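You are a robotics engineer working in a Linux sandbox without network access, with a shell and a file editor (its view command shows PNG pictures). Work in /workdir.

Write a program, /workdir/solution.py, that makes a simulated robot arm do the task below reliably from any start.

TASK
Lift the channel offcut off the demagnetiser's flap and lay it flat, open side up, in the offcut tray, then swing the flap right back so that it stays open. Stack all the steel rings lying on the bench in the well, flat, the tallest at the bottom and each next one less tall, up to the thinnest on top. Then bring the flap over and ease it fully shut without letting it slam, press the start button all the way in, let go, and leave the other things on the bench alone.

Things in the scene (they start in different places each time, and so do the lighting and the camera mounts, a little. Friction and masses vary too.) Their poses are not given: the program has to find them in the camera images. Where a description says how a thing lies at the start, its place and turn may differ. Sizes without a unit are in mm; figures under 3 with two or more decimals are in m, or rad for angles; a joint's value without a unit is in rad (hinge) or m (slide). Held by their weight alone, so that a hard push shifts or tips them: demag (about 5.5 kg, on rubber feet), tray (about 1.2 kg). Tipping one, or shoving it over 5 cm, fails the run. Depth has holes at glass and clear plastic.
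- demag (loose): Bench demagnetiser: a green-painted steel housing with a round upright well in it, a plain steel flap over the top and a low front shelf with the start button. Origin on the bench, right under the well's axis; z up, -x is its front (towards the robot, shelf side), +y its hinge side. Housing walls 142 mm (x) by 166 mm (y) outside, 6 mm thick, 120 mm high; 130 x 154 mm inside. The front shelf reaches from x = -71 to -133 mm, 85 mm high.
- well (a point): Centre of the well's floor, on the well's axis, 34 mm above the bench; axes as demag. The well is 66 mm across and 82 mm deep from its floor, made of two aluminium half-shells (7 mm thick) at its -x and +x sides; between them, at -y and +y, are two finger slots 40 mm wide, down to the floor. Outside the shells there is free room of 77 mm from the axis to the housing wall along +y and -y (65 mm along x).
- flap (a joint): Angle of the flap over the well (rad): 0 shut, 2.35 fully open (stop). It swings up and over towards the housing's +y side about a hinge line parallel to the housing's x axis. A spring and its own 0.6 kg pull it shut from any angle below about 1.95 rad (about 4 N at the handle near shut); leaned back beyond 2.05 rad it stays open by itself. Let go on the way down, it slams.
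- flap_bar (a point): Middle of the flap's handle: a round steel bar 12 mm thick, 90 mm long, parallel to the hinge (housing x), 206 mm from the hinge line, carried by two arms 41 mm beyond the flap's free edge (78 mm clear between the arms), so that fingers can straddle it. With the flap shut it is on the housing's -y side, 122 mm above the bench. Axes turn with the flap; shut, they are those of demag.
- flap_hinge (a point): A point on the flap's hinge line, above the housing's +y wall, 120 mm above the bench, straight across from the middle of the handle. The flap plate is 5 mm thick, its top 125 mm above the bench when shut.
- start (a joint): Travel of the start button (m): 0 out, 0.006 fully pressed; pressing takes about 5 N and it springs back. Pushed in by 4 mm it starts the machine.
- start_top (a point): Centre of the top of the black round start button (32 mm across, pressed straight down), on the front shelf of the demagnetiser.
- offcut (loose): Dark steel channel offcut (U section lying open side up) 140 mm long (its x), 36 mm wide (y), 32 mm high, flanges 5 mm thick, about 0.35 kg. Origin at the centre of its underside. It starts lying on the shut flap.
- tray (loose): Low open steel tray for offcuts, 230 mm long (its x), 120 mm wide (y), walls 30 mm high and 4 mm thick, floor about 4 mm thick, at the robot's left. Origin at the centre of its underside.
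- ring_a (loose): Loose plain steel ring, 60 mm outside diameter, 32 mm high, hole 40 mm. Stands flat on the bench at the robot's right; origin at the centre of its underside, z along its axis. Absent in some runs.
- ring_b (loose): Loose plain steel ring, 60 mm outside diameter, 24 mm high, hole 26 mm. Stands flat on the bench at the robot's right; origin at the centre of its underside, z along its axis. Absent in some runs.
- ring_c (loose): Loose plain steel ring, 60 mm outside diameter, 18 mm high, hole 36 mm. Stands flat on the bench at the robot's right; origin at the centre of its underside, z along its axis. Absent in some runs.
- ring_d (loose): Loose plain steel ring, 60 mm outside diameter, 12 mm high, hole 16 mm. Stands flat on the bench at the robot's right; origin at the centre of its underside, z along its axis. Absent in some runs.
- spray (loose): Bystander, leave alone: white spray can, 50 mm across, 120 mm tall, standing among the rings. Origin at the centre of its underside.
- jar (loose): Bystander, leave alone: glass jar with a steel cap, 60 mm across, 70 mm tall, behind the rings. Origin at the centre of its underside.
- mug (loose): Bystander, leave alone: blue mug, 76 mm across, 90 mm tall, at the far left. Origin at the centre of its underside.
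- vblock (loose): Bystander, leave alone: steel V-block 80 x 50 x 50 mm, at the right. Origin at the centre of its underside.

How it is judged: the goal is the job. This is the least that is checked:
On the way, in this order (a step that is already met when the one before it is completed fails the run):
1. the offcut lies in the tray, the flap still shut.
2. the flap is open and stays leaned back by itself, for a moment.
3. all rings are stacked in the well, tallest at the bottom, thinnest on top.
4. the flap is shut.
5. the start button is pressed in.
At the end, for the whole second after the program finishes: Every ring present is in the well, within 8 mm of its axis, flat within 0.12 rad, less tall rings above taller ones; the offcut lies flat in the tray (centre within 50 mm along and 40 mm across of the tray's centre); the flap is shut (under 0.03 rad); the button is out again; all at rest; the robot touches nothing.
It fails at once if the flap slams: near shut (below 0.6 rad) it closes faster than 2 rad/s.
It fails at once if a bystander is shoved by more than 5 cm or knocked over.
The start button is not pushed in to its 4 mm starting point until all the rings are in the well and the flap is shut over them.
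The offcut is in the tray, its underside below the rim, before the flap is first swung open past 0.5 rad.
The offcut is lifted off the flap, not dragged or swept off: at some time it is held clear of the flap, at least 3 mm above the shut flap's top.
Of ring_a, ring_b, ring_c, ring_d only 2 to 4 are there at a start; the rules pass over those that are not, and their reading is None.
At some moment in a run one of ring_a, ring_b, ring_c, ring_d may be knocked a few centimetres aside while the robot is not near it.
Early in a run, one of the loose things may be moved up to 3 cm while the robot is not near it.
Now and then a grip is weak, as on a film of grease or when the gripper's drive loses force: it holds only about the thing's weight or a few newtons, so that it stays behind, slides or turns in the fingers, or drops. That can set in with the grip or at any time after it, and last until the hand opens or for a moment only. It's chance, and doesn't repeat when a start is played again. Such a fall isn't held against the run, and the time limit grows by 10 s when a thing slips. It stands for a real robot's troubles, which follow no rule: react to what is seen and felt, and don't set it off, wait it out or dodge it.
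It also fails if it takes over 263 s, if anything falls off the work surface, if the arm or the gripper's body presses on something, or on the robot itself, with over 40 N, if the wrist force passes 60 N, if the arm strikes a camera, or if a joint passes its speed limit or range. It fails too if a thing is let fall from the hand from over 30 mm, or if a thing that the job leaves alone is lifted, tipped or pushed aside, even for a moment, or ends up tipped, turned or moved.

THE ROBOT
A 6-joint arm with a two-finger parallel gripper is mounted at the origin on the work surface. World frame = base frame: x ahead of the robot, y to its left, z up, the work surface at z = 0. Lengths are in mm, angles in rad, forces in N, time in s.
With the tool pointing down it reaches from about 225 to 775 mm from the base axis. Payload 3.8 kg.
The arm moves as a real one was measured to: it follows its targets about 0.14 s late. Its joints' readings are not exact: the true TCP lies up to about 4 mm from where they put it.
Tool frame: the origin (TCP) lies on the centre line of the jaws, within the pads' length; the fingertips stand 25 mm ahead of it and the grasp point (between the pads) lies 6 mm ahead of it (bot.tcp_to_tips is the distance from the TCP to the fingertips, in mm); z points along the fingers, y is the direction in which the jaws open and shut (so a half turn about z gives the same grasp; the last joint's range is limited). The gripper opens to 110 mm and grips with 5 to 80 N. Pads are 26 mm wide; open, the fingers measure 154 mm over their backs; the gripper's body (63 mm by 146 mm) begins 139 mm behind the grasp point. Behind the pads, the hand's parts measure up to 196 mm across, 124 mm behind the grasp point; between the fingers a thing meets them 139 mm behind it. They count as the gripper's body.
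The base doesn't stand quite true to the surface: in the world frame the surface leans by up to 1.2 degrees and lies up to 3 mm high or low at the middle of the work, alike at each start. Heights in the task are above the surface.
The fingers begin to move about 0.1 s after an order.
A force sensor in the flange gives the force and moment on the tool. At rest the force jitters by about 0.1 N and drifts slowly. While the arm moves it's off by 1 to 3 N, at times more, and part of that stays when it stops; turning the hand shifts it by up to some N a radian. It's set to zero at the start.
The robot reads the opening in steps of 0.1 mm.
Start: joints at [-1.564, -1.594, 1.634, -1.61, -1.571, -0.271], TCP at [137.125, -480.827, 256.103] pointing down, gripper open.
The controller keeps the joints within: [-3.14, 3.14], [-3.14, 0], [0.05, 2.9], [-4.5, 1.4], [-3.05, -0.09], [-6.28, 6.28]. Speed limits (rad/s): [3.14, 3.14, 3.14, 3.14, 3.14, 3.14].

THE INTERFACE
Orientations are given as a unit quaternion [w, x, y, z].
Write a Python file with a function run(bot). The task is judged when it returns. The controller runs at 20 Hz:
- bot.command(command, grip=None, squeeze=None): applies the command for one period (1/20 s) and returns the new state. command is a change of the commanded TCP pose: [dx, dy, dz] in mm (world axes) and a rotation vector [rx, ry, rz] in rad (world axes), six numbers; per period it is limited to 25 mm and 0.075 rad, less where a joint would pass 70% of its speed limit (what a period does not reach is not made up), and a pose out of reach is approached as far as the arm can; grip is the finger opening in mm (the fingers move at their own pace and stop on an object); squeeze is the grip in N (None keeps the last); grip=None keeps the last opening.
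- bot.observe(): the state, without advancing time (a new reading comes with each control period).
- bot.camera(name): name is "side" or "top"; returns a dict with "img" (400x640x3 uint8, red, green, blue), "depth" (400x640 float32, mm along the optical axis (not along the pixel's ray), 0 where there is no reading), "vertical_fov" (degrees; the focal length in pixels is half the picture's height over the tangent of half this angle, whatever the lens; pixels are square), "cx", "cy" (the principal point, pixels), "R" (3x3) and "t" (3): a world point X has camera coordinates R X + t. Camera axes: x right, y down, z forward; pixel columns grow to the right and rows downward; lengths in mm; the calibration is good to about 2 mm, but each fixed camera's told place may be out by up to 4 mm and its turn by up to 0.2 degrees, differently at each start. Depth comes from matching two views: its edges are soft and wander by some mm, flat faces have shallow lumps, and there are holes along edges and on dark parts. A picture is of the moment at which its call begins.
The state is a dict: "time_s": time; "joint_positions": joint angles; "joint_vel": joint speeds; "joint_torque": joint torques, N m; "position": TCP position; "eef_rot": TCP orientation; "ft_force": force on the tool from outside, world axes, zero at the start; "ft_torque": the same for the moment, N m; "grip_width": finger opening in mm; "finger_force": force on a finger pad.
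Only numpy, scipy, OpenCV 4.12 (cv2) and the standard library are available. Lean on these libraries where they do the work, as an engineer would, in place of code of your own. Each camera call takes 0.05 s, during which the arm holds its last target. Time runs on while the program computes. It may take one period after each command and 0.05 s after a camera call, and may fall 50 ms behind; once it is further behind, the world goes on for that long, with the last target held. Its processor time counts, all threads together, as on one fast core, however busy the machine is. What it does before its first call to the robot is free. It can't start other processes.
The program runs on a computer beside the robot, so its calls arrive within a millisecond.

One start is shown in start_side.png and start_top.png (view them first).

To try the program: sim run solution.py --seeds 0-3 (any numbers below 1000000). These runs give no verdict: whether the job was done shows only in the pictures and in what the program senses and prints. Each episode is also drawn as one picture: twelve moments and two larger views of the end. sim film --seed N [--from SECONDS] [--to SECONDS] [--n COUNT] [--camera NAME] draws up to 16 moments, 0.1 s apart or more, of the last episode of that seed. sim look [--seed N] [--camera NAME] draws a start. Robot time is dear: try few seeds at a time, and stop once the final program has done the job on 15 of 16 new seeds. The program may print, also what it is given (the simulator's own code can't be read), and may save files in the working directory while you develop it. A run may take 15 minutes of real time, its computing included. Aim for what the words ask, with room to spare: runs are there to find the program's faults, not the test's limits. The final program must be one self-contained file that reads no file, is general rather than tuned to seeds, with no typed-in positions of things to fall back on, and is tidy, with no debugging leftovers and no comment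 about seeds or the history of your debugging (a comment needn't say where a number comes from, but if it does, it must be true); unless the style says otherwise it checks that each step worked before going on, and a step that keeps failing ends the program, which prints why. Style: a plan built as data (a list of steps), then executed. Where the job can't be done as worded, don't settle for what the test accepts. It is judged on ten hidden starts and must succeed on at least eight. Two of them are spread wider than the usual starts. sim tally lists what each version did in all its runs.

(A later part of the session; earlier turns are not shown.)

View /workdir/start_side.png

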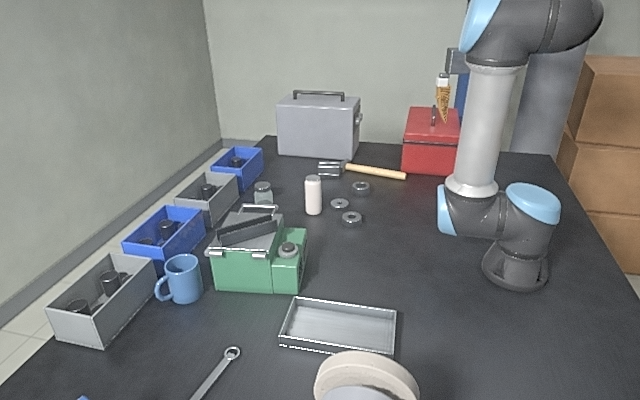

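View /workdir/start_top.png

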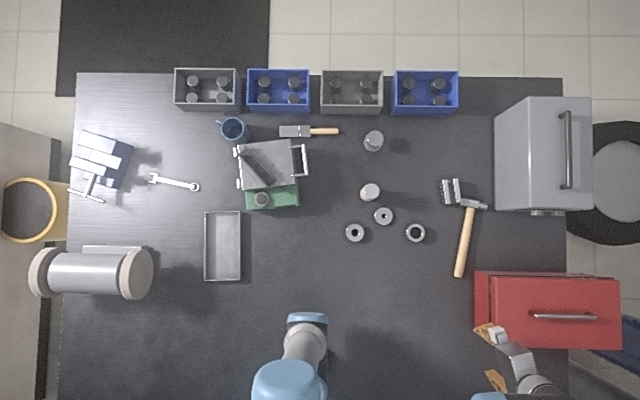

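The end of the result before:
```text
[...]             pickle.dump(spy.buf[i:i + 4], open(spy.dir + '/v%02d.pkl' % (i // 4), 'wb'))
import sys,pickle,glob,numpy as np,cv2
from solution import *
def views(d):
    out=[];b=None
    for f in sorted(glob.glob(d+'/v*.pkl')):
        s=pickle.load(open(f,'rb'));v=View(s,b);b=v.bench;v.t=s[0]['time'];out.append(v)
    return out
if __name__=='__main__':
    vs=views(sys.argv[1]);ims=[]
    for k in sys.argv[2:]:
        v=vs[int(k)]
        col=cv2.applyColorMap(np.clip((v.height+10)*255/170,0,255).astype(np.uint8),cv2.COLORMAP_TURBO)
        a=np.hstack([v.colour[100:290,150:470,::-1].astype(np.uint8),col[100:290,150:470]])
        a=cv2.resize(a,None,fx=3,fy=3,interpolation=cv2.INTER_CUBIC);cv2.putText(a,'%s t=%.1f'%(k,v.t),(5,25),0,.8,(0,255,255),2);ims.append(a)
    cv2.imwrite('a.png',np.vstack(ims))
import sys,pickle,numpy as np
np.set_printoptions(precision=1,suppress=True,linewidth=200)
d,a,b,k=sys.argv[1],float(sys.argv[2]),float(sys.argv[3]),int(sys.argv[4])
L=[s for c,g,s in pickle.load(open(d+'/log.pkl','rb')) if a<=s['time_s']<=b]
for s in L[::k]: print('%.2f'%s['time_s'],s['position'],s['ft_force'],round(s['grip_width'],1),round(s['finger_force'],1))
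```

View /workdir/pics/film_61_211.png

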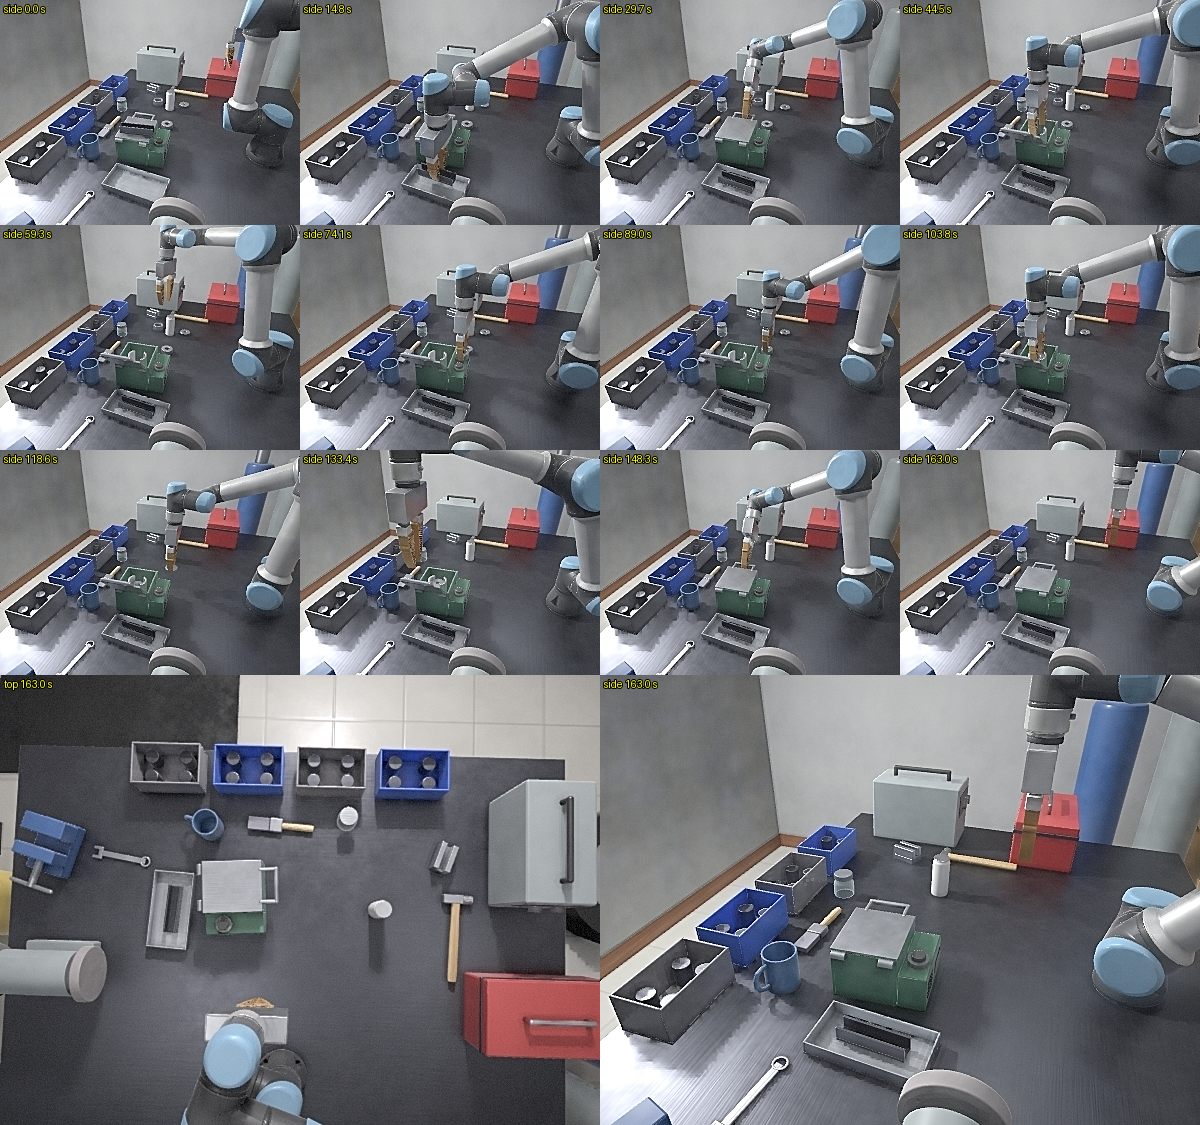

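```bash
cd /workdir; sim film -h; sim film --seed 211 --n 2 --camera top; python3 -c "
import cv2,glob,os
f=max(glob.glob('pics/*'),key=os.path.getmtime);print(f,cv2.imread(f).shape)"
```

```text
usage: sim film [-h] [--seed SEED] [--from START] [--to STOP] [--n N]
                [--camera CAMERA]

options:
  -h, --help       show this help message and exit
  --seed SEED
  --from START
  --to STOP
  --n N
  --camera CAMERA
picture: /workdir/pics/part_4_211.png
pics/part_4_211.png (450, 1200, 3)
```

```bash
cd /workdir; for s in 115 $(seq 200 215); do sim film --seed $s --n 2 --camera top; done > parts.txt; cat parts.txt | head -3; python3 - <<'E'
import cv2,numpy as np
fs=[l.split()[-1] for l in open('parts.txt')]
ims=[]
for f in fs:
    a=cv2.imread(f).astype(np.float32);A,B=a[:,:600],a[:,600:]
    d=np.abs(cv2.GaussianBlur(A,None,.8)-cv2.GaussianBlur(B,None,.8)).max(2)
    o=(0.4*B).copy();o[...,2]+=np.clip((d-4)*8,0,255);o=np.clip(o,0,255).astype(np.uint8)[50:330,40:520]
    o=np.ascontiguousarray(o);cv2.putText(o,f.split('_')[-1][:-4],(5,20),0,.7,(0,255,255),2);ims.append(o)
ims+= [ims[0]*0]*3
cv2.imwrite('a.png',np.vstack([np.hstack(ims[i:i+4]) for i in range(0,20,4)]))
E
```

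View /workdir/a.png

```text
picture: /workdir/pics/part_5_115.png
picture: /workdir/pics/part_6_200.png
picture: /workdir/pics/part_7_201.png
```

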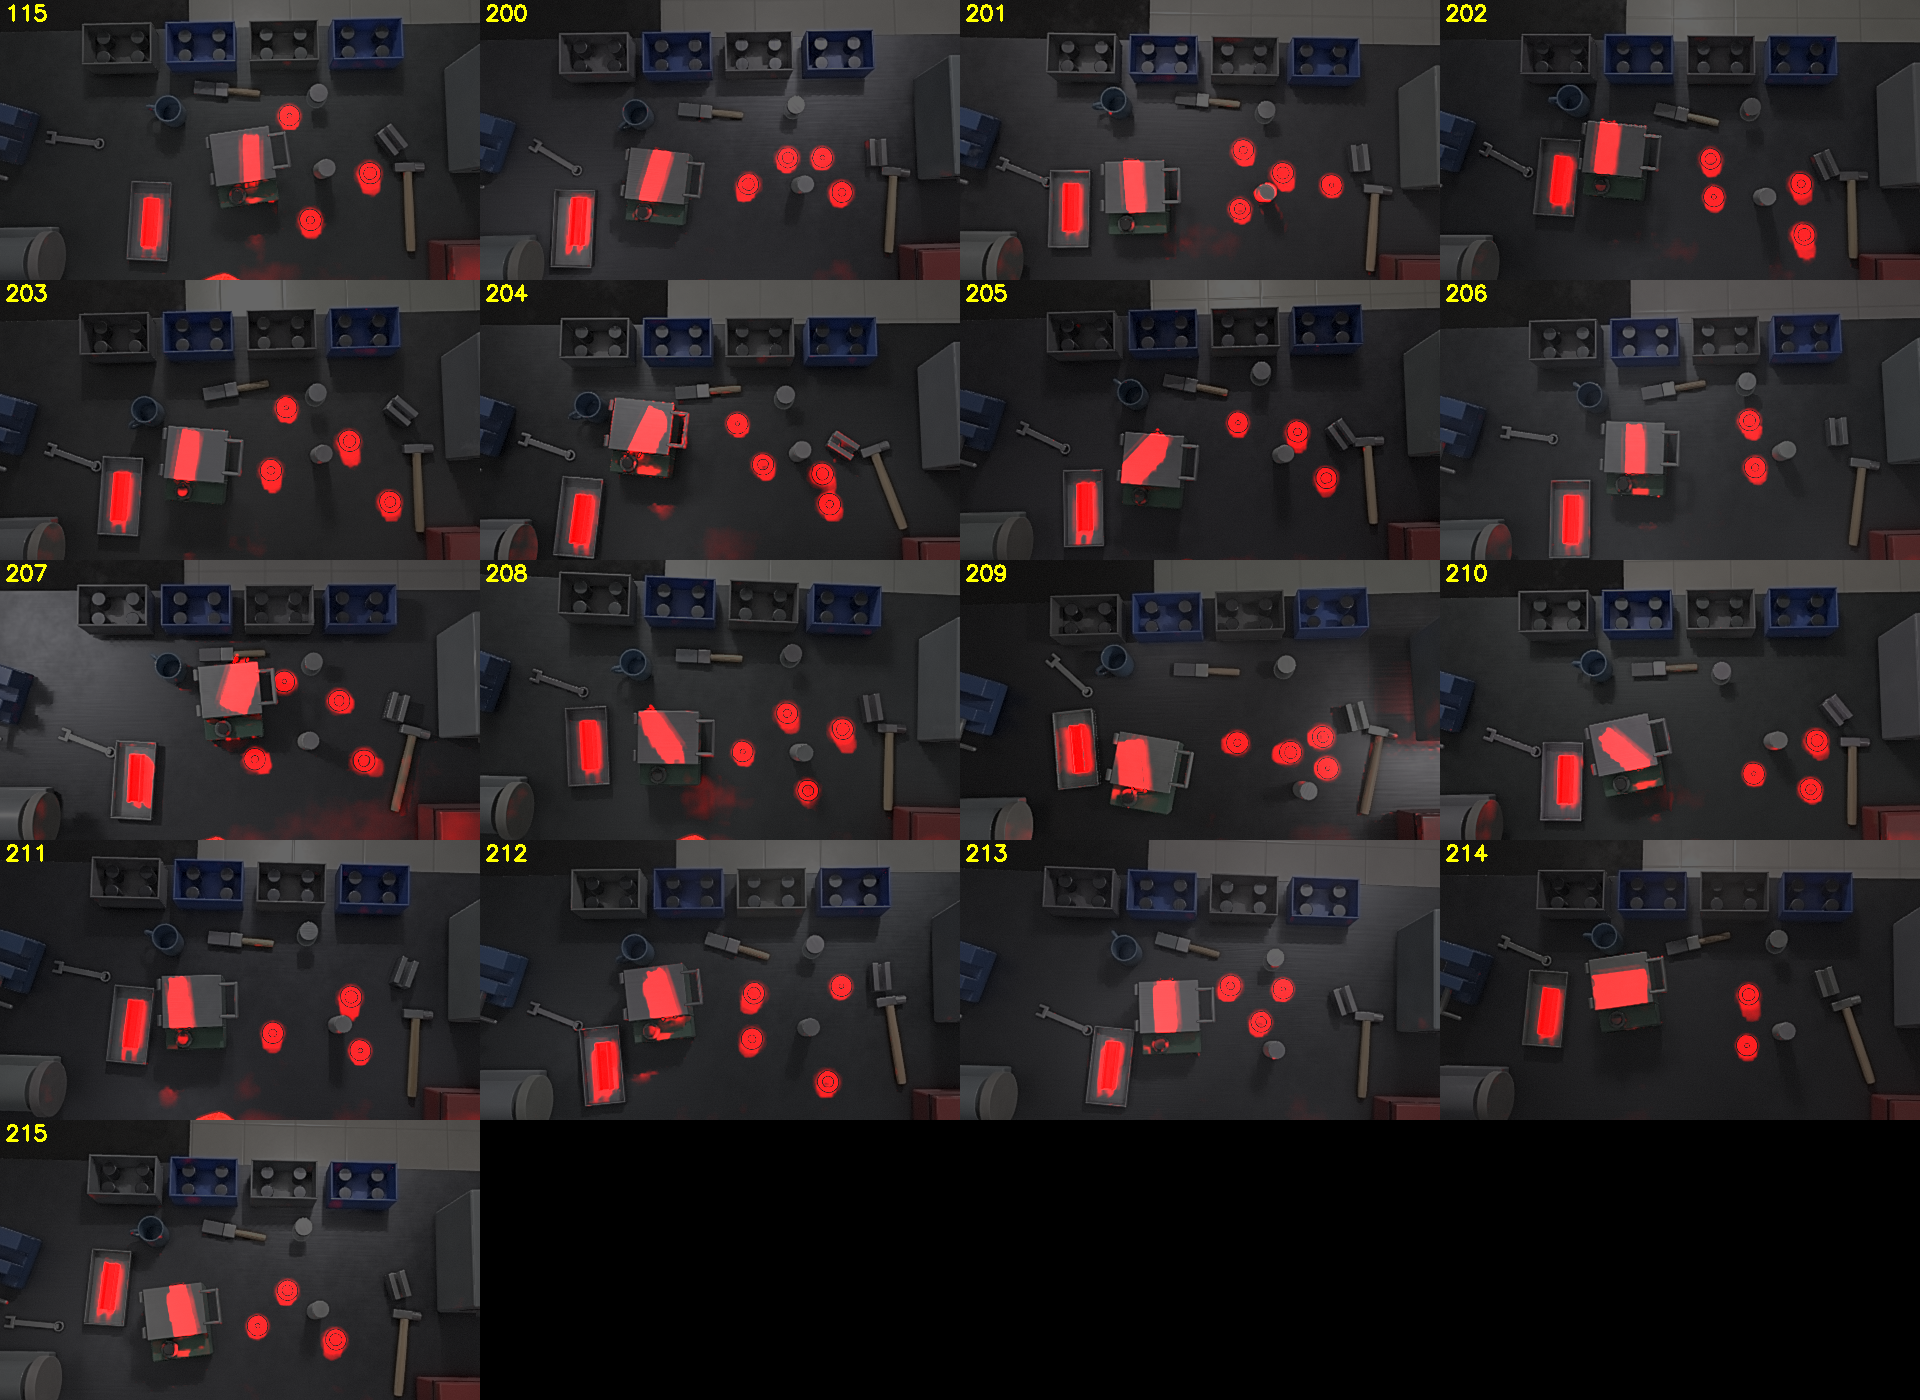

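```bash
cd /workdir; sim film --seed 201 --n 16 --camera top; sim film --seed 204 --n 16 --camera top
```

```text
picture: /workdir/pics/part_22_201.png
picture: /workdir/pics/part_23_204.png
```

View /workdir/pics/part_22_201.png

View /workdir/pics/part_23_204.png

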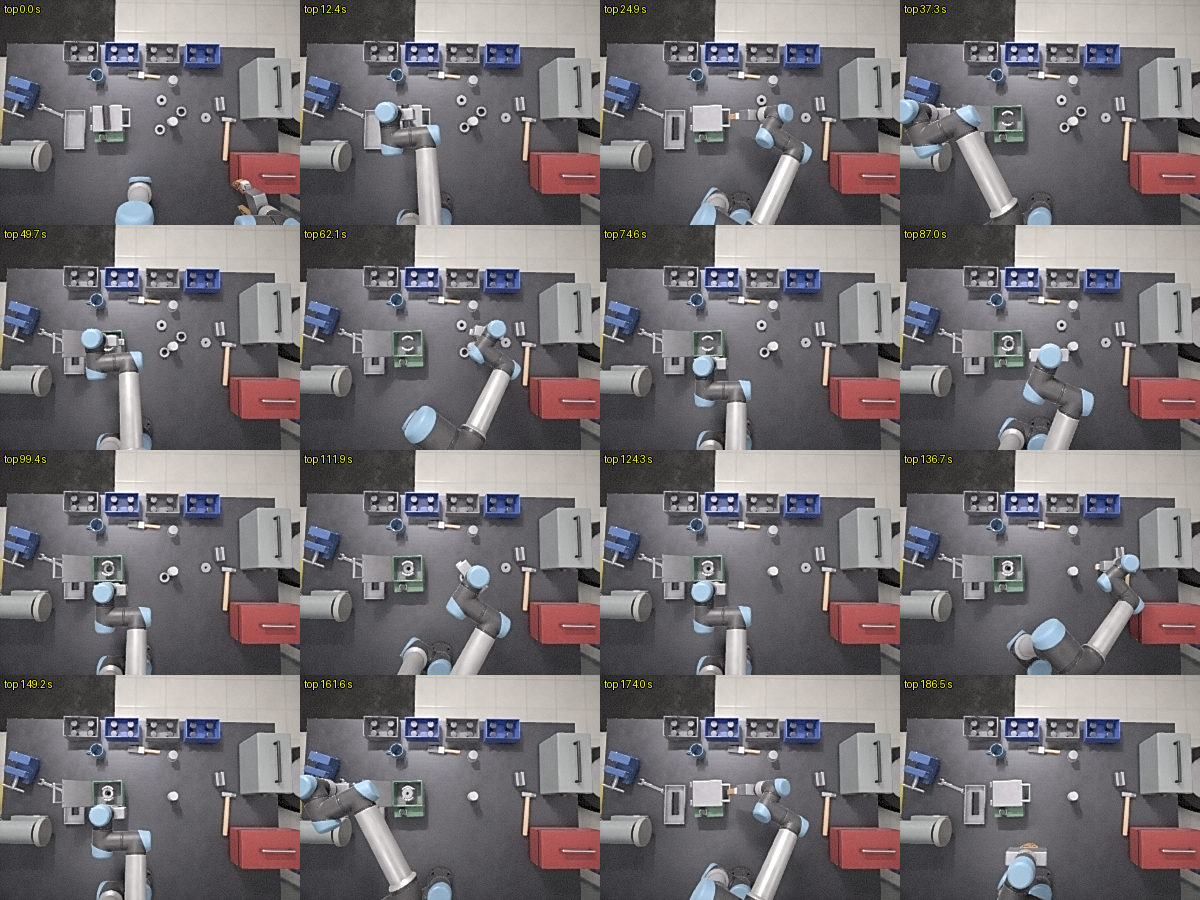

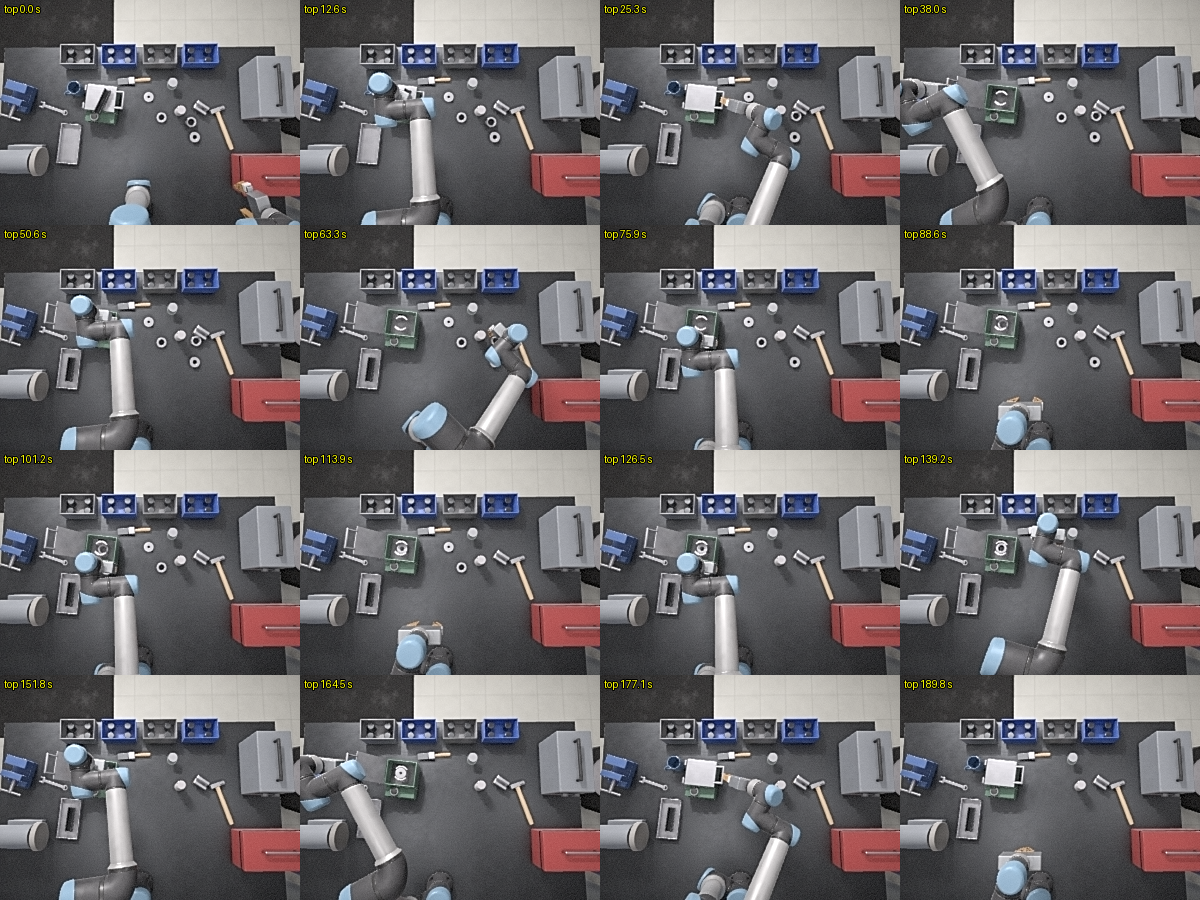

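```bash
cd /workdir; cat > tdiff.py <<'E'
import sys,subprocess,cv2,numpy as np
def frames(seed,a,b,cam):
    f=subprocess.check_output(['sim','film','--seed',str(seed),'--from',str(a),'--to',str(b),'--n','2','--camera',cam],text=True).split()[-1]
    i=cv2.imread(f);return i[:,:600],i[:,600:]
if __name__=='__main__':
    seed=int(sys.argv[1]);x0,x1,y0,y1=map(int,sys.argv[2].split(','));ts=sys.argv[3:]
    cols=[]
    for t in ts:
        A,B=frames(seed,0,t,'top')
        d=np.clip(128+3*(cv2.GaussianBlur(B,None,.7).astype(float)-cv2.GaussianBlur(A,None,.7)),0,255).astype(np.uint8)
        c=cv2.resize(np.vstack([B[y0:y1,x0:x1],d[y0:y1,x0:x1]]),None,fx=3,fy=3,interpolation=cv2.INTER_CUBIC)
        cv2.putText(c,t,(5,22),0,.7,(0,255,255),2);cols.append(c)
    cv2.imwrite('d%d.png'%seed,np.hstack(cols))
E
python3 tdiff.py 201 300,390 2>/dev/null; python3 tdiff.py 201 300,390,200,280 12 37 50 75 99 124 186; python3 tdiff.py 204 340,440,190,270 12 38 51 76 101 126 189; cp d204.png d204a.png;  python3 tdiff.py 204 160,260,150,260 20 40 58 88.6 113.9 165 189
```

View /workdir/d201.png

View /workdir/d204a.png

View /workdir/d204.png

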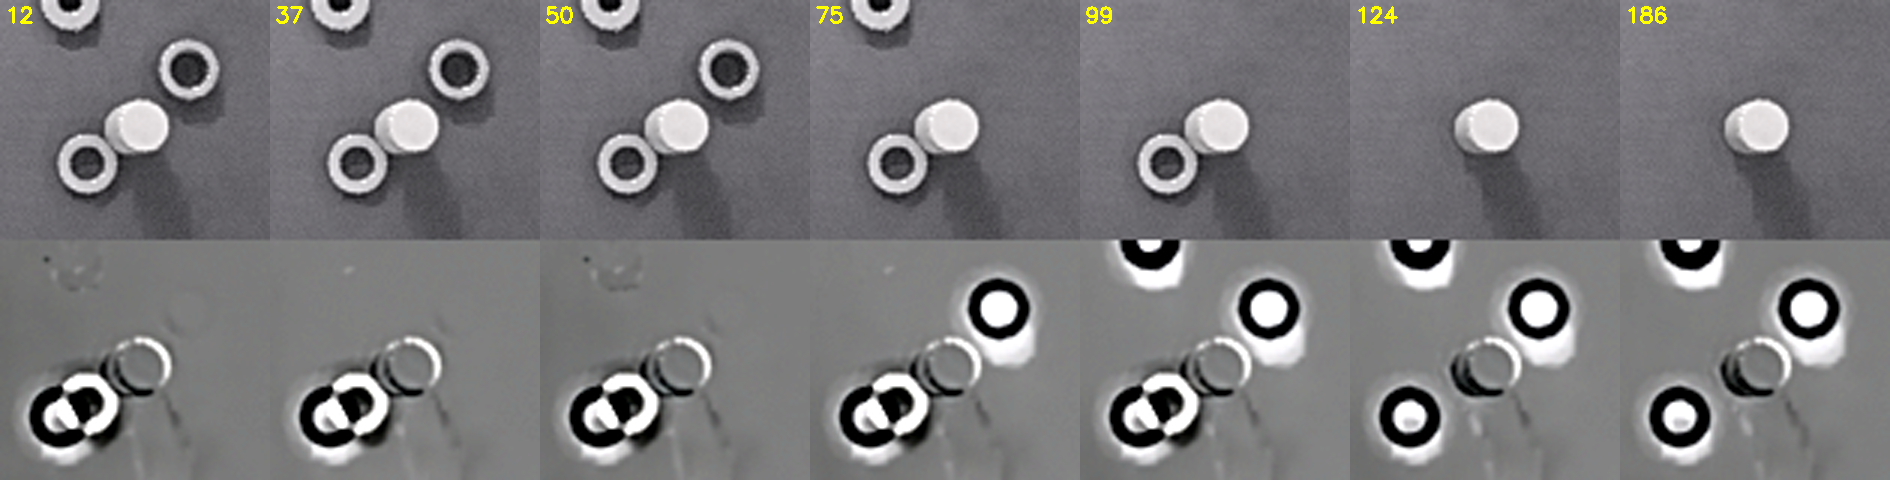

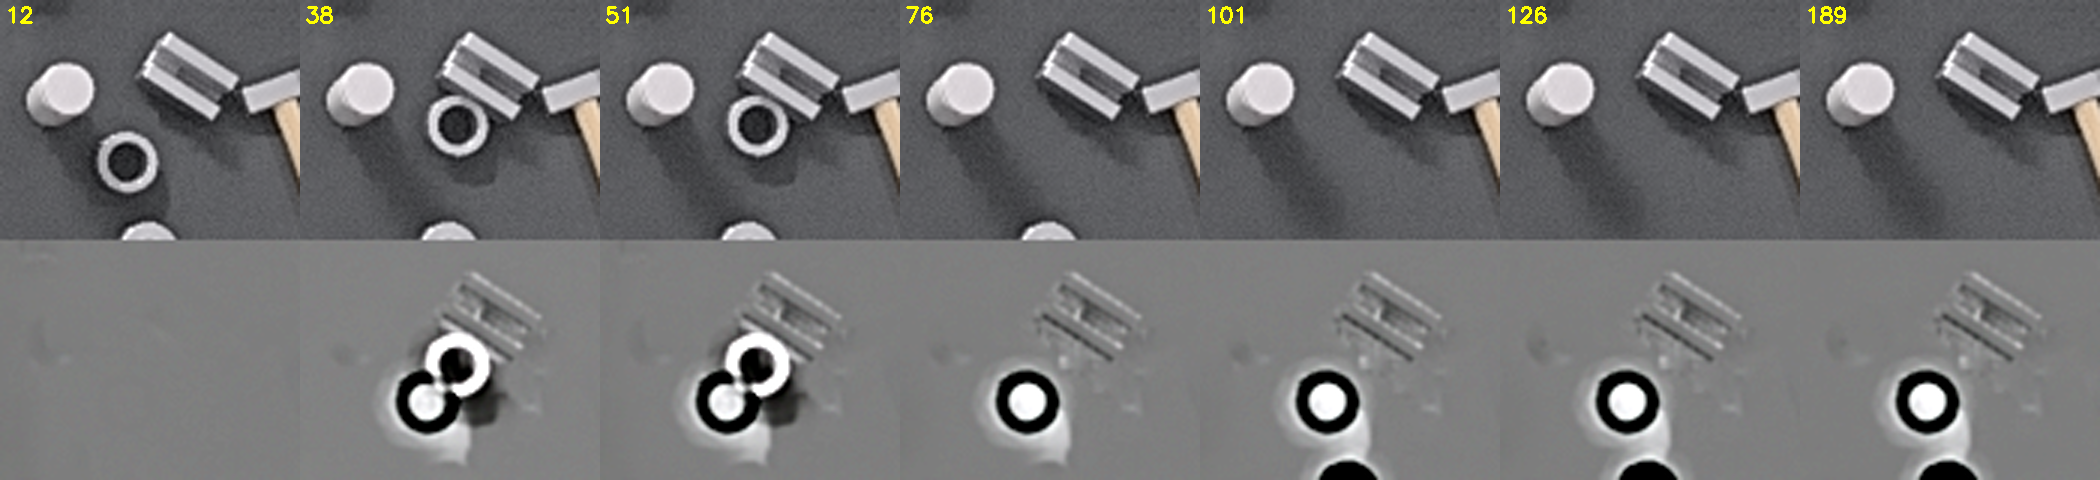

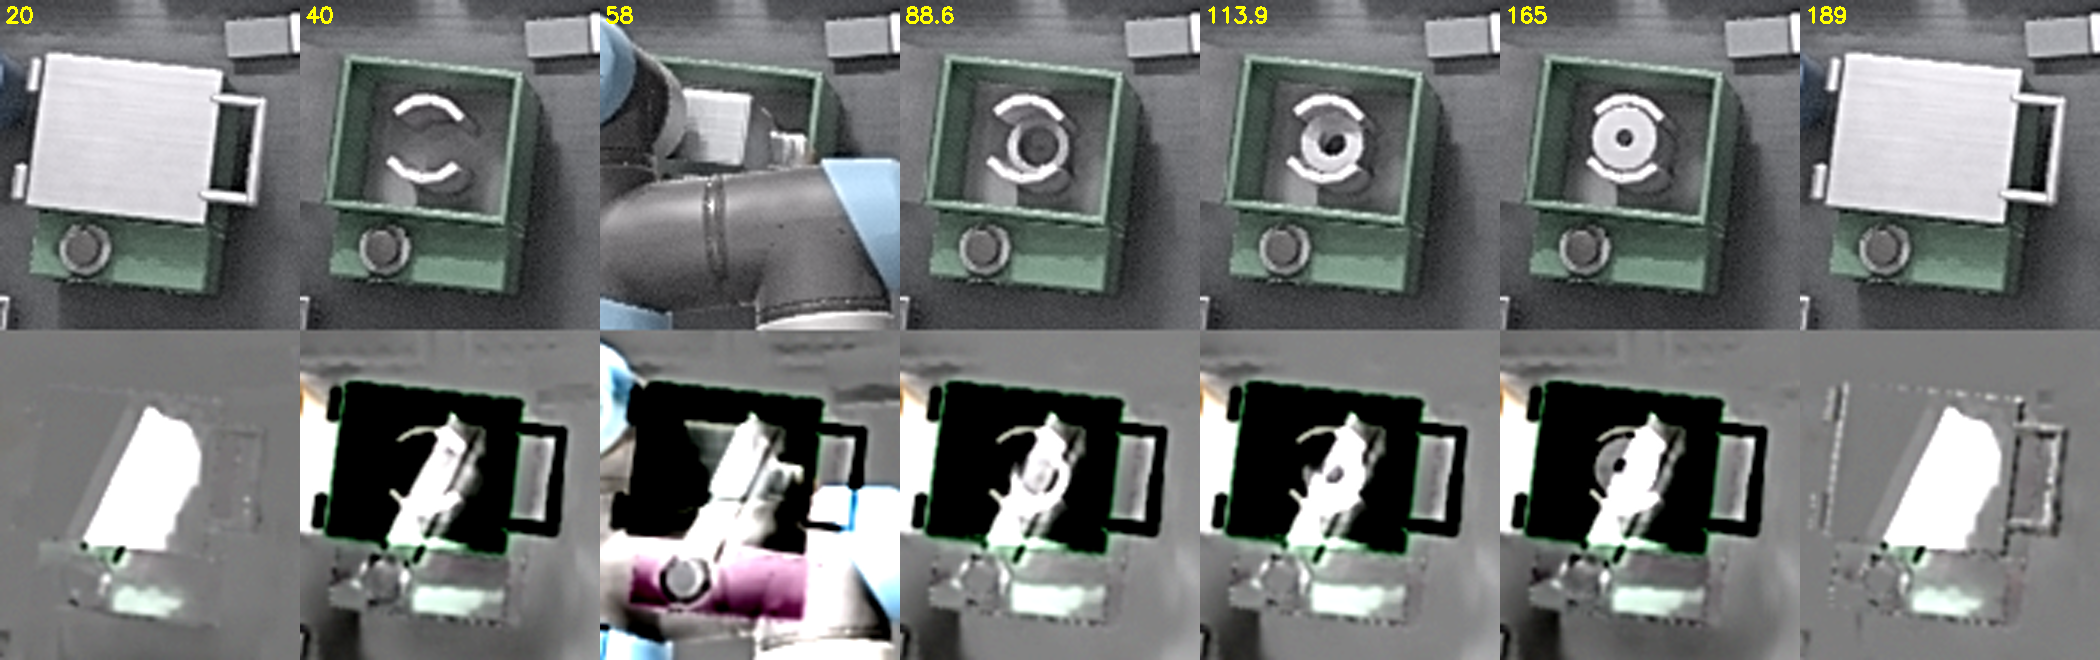

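```bash
cd /workdir; python3 - <<'E'
from tdiff import *
import glob
cols=[]
A0,_=frames(201,0,1,'top')
for t in (2,4,6,8,10,12):
    _,B=frames(201,0,t,'top')
    d=np.abs(cv2.GaussianBlur(B,None,.7).astype(float)-cv2.GaussianBlur(A0,None,.7))[232:252,350:360].max()
    c=B[120:450,120:520].copy();cv2.putText(c,'%d s can diff %.0f'%(t,d),(5,22),0,.7,(0,255,255),2);cols.append(c)
cv2.imwrite('b.png',np.vstack([np.hstack(cols[:3]),np.hstack(cols[3:])]))
E
sim film --seed 206 --from 83 --to 88 --n 2 --camera top; sim film --seed 211 --from 130 --to 160 --n 2 --camera side; sim film --seed 200 --from 1000 --n 1
```

View /workdir/b.png

```bash
cd /workdir; python3 - <<'E'
import cv2,glob,numpy as np
ims=[]
for s in range(200,216):
    a=cv2.imread(glob.glob('pics/film_*_%d.png'%s)[0])
    c=a[800:1090,640:1060].copy();c[:24,:130]=a[675:699,600:730];cv2.putText(c,str(s),(340,22),0,.7,(0,255,255),2);ims.append(c)
cv2.imwrite('c.png',np.vstack([np.hstack(ims[i:i+4]) for i in range(0,16,4)]))
E
```

View /workdir/c.png

```text
picture: /workdir/pics/part_52_206.png
picture: /workdir/pics/part_53_211.png
picture: /workdir/pics/part_54_200.png
```

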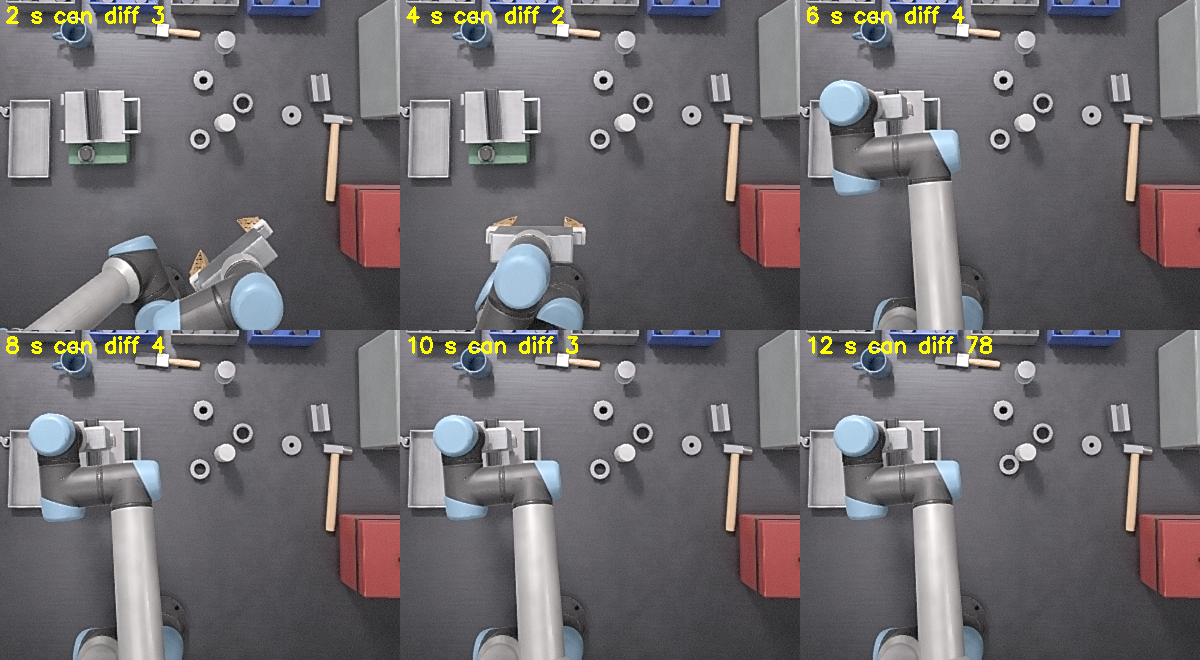

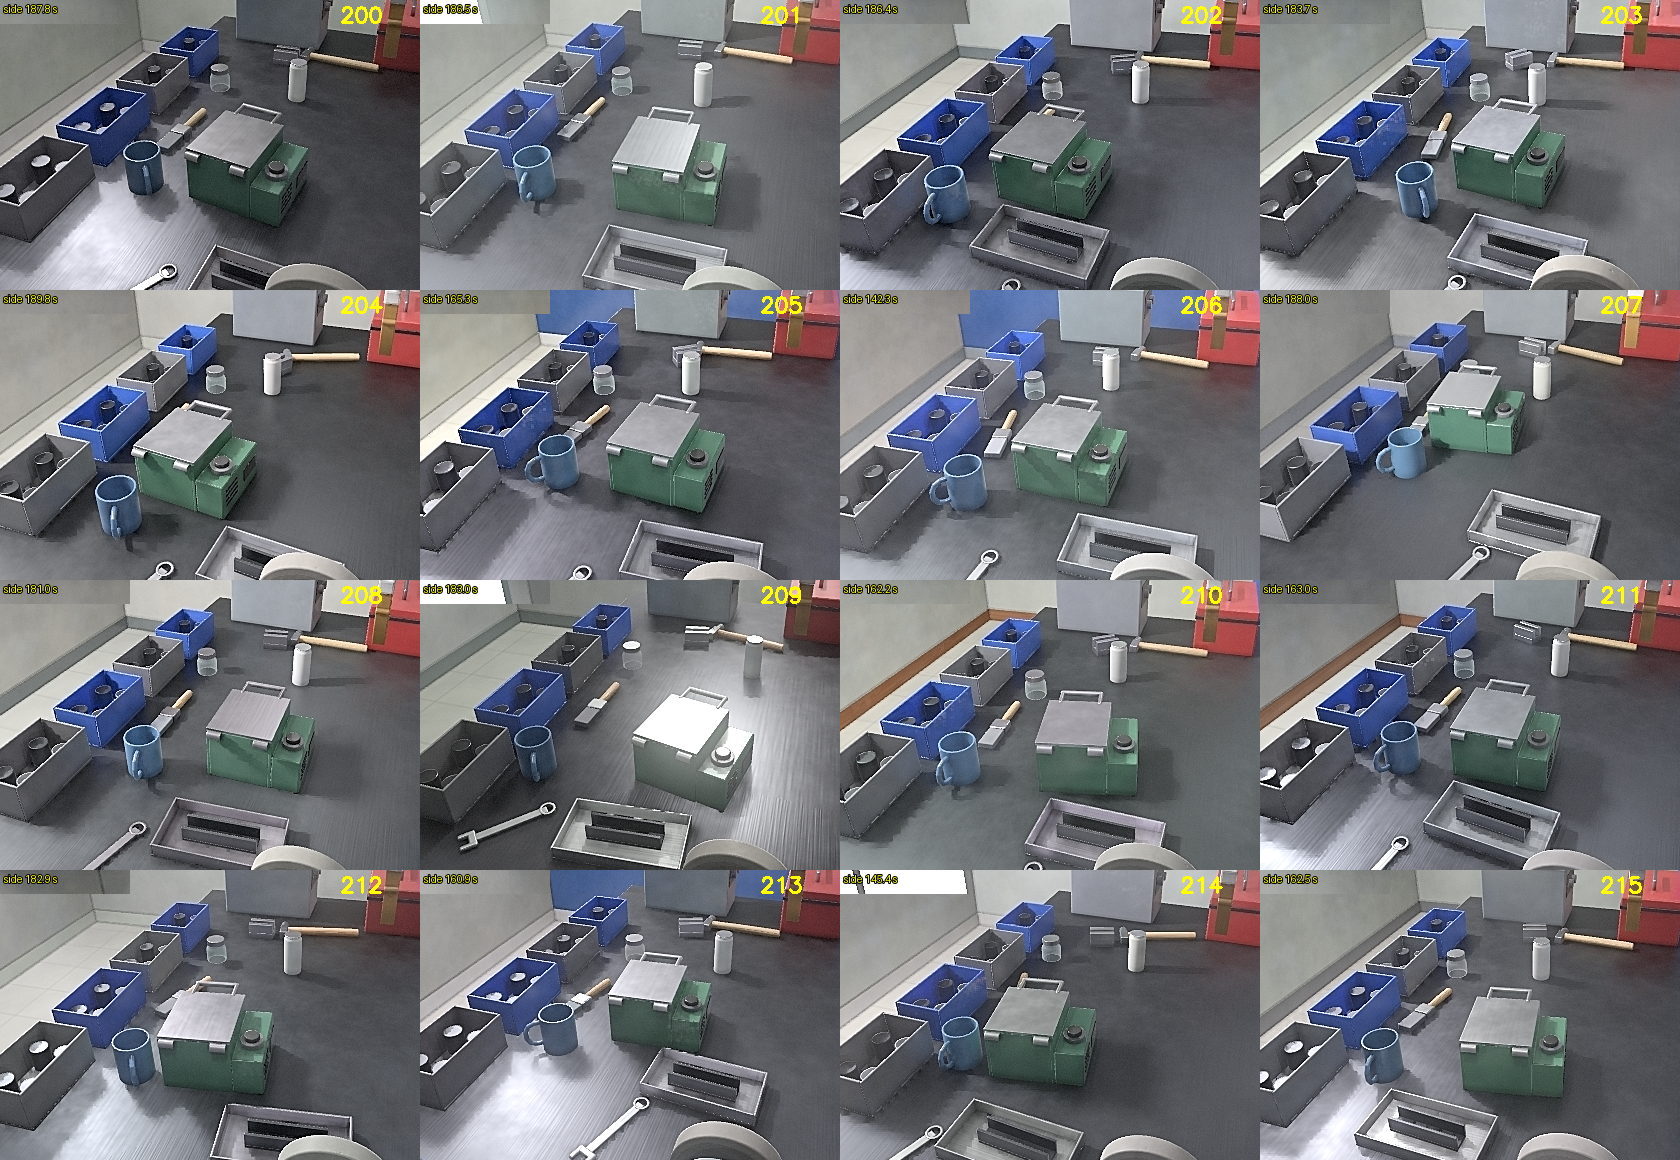

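```bash
cd /workdir; python3 - <<'E'
from tdiff import *
T=dict(zip(range(200,216),[187.8,186.5,186.4,183.7,189.8,165.3,142.3,188,181,183,162.2,163,182.9,160.9,145.4,162.5]))
C=dict(zip(range(200,216),[(218,226),(215,234),(215,196),(234,222),(204,196),(231,228),(234,218),(268,178),(228,225),(224,250),(221,234),(231,210),(216,202),(248,214),(220,192),(214,239)]))
ims=[]
for s,t in T.items():
    _,B=frames(s,0,round(t-25,1),'top');x,y=C[s]
    c=cv2.resize(B[y-45:y+45,x-45:x+45],None,fx=4,fy=4,interpolation=cv2.INTER_CUBIC);cv2.putText(c,str(s),(5,22),0,.7,(0,255,255),2);ims.append(c)
cv2.imwrite('c.png',np.vstack([np.hstack(ims[i:i+4]) for i in range(0,16,4)]))
E
sim tally | tail -1; grep -nE "seed|debug|TODO|open\(|pickle" solution.py
```

View /workdir/c.png

```text
version 13, solution.py as it stands: 17 runs, on seeds 115,200-215; peak wrist force 24 N, highest fall 0 mm, largest shift of a thing to be left alone 3 mm
845:    def check_flap_open(self):
```

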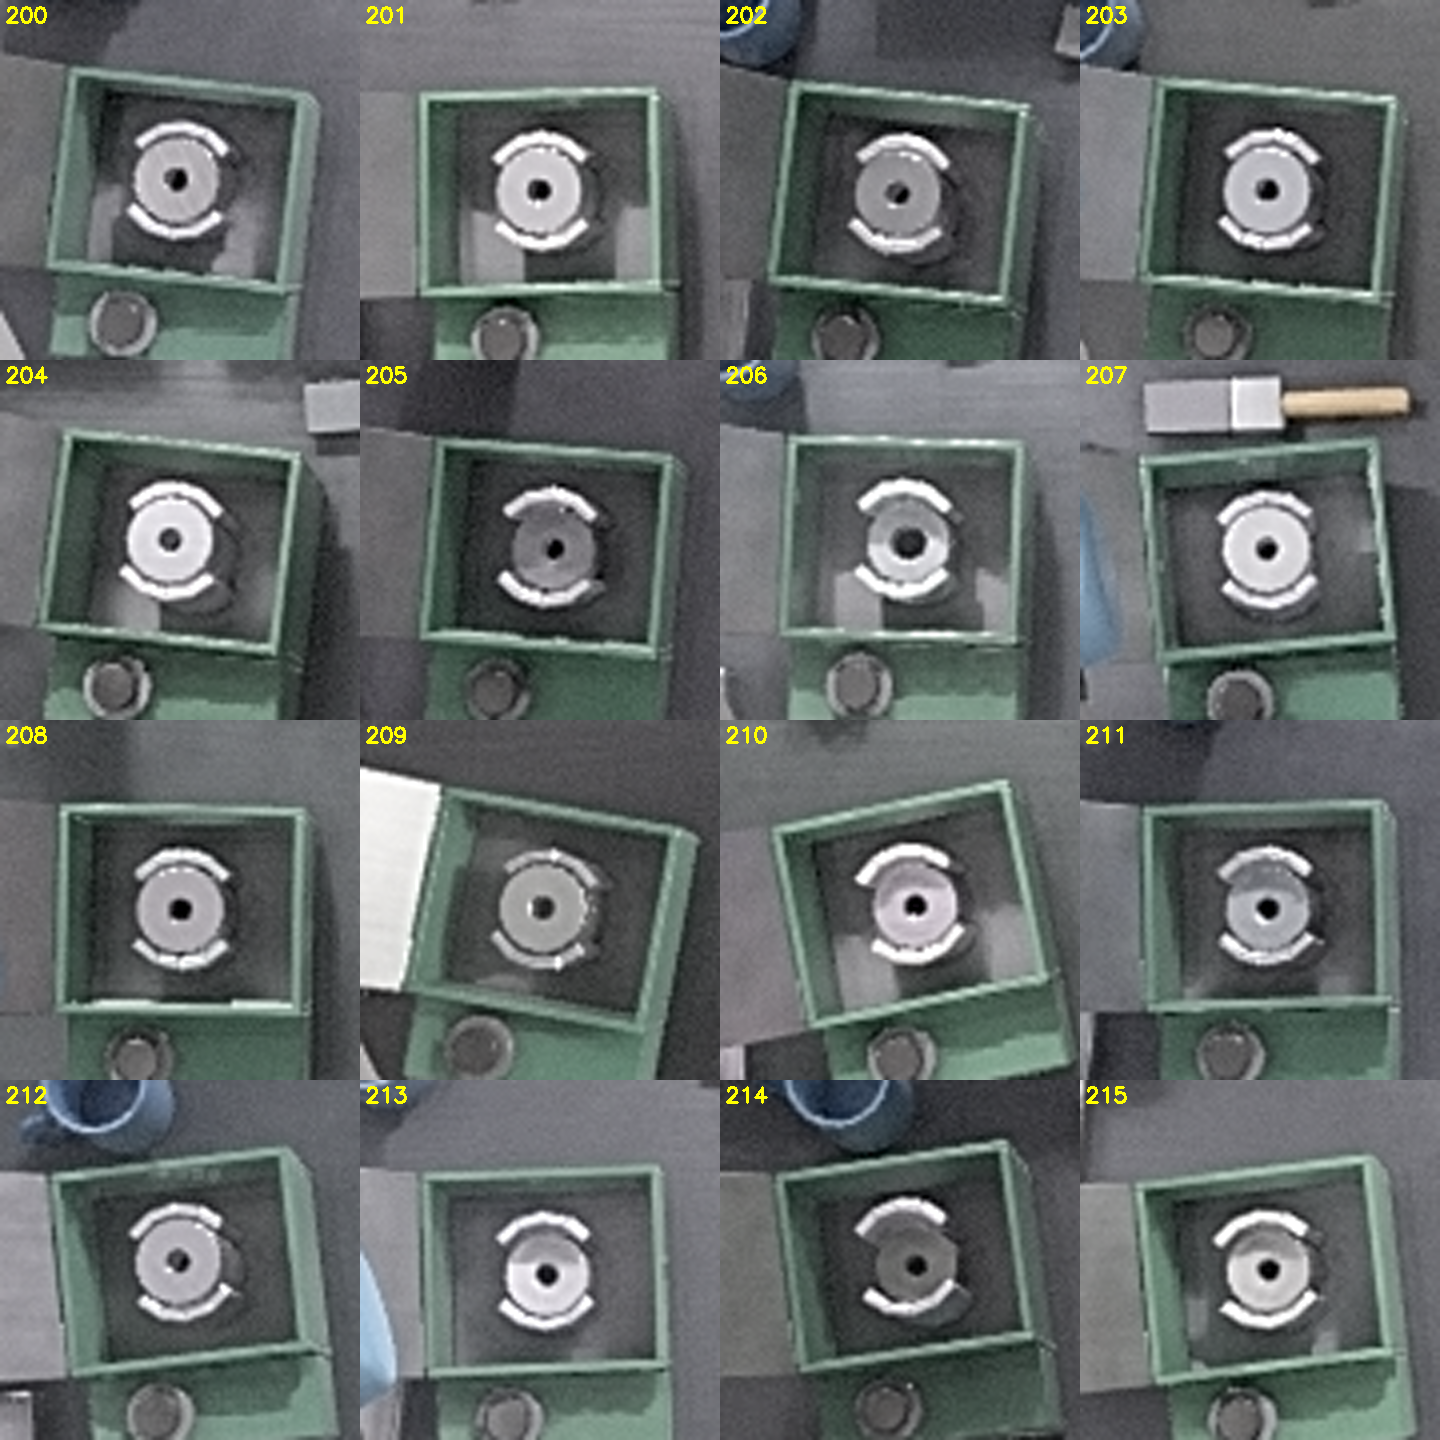

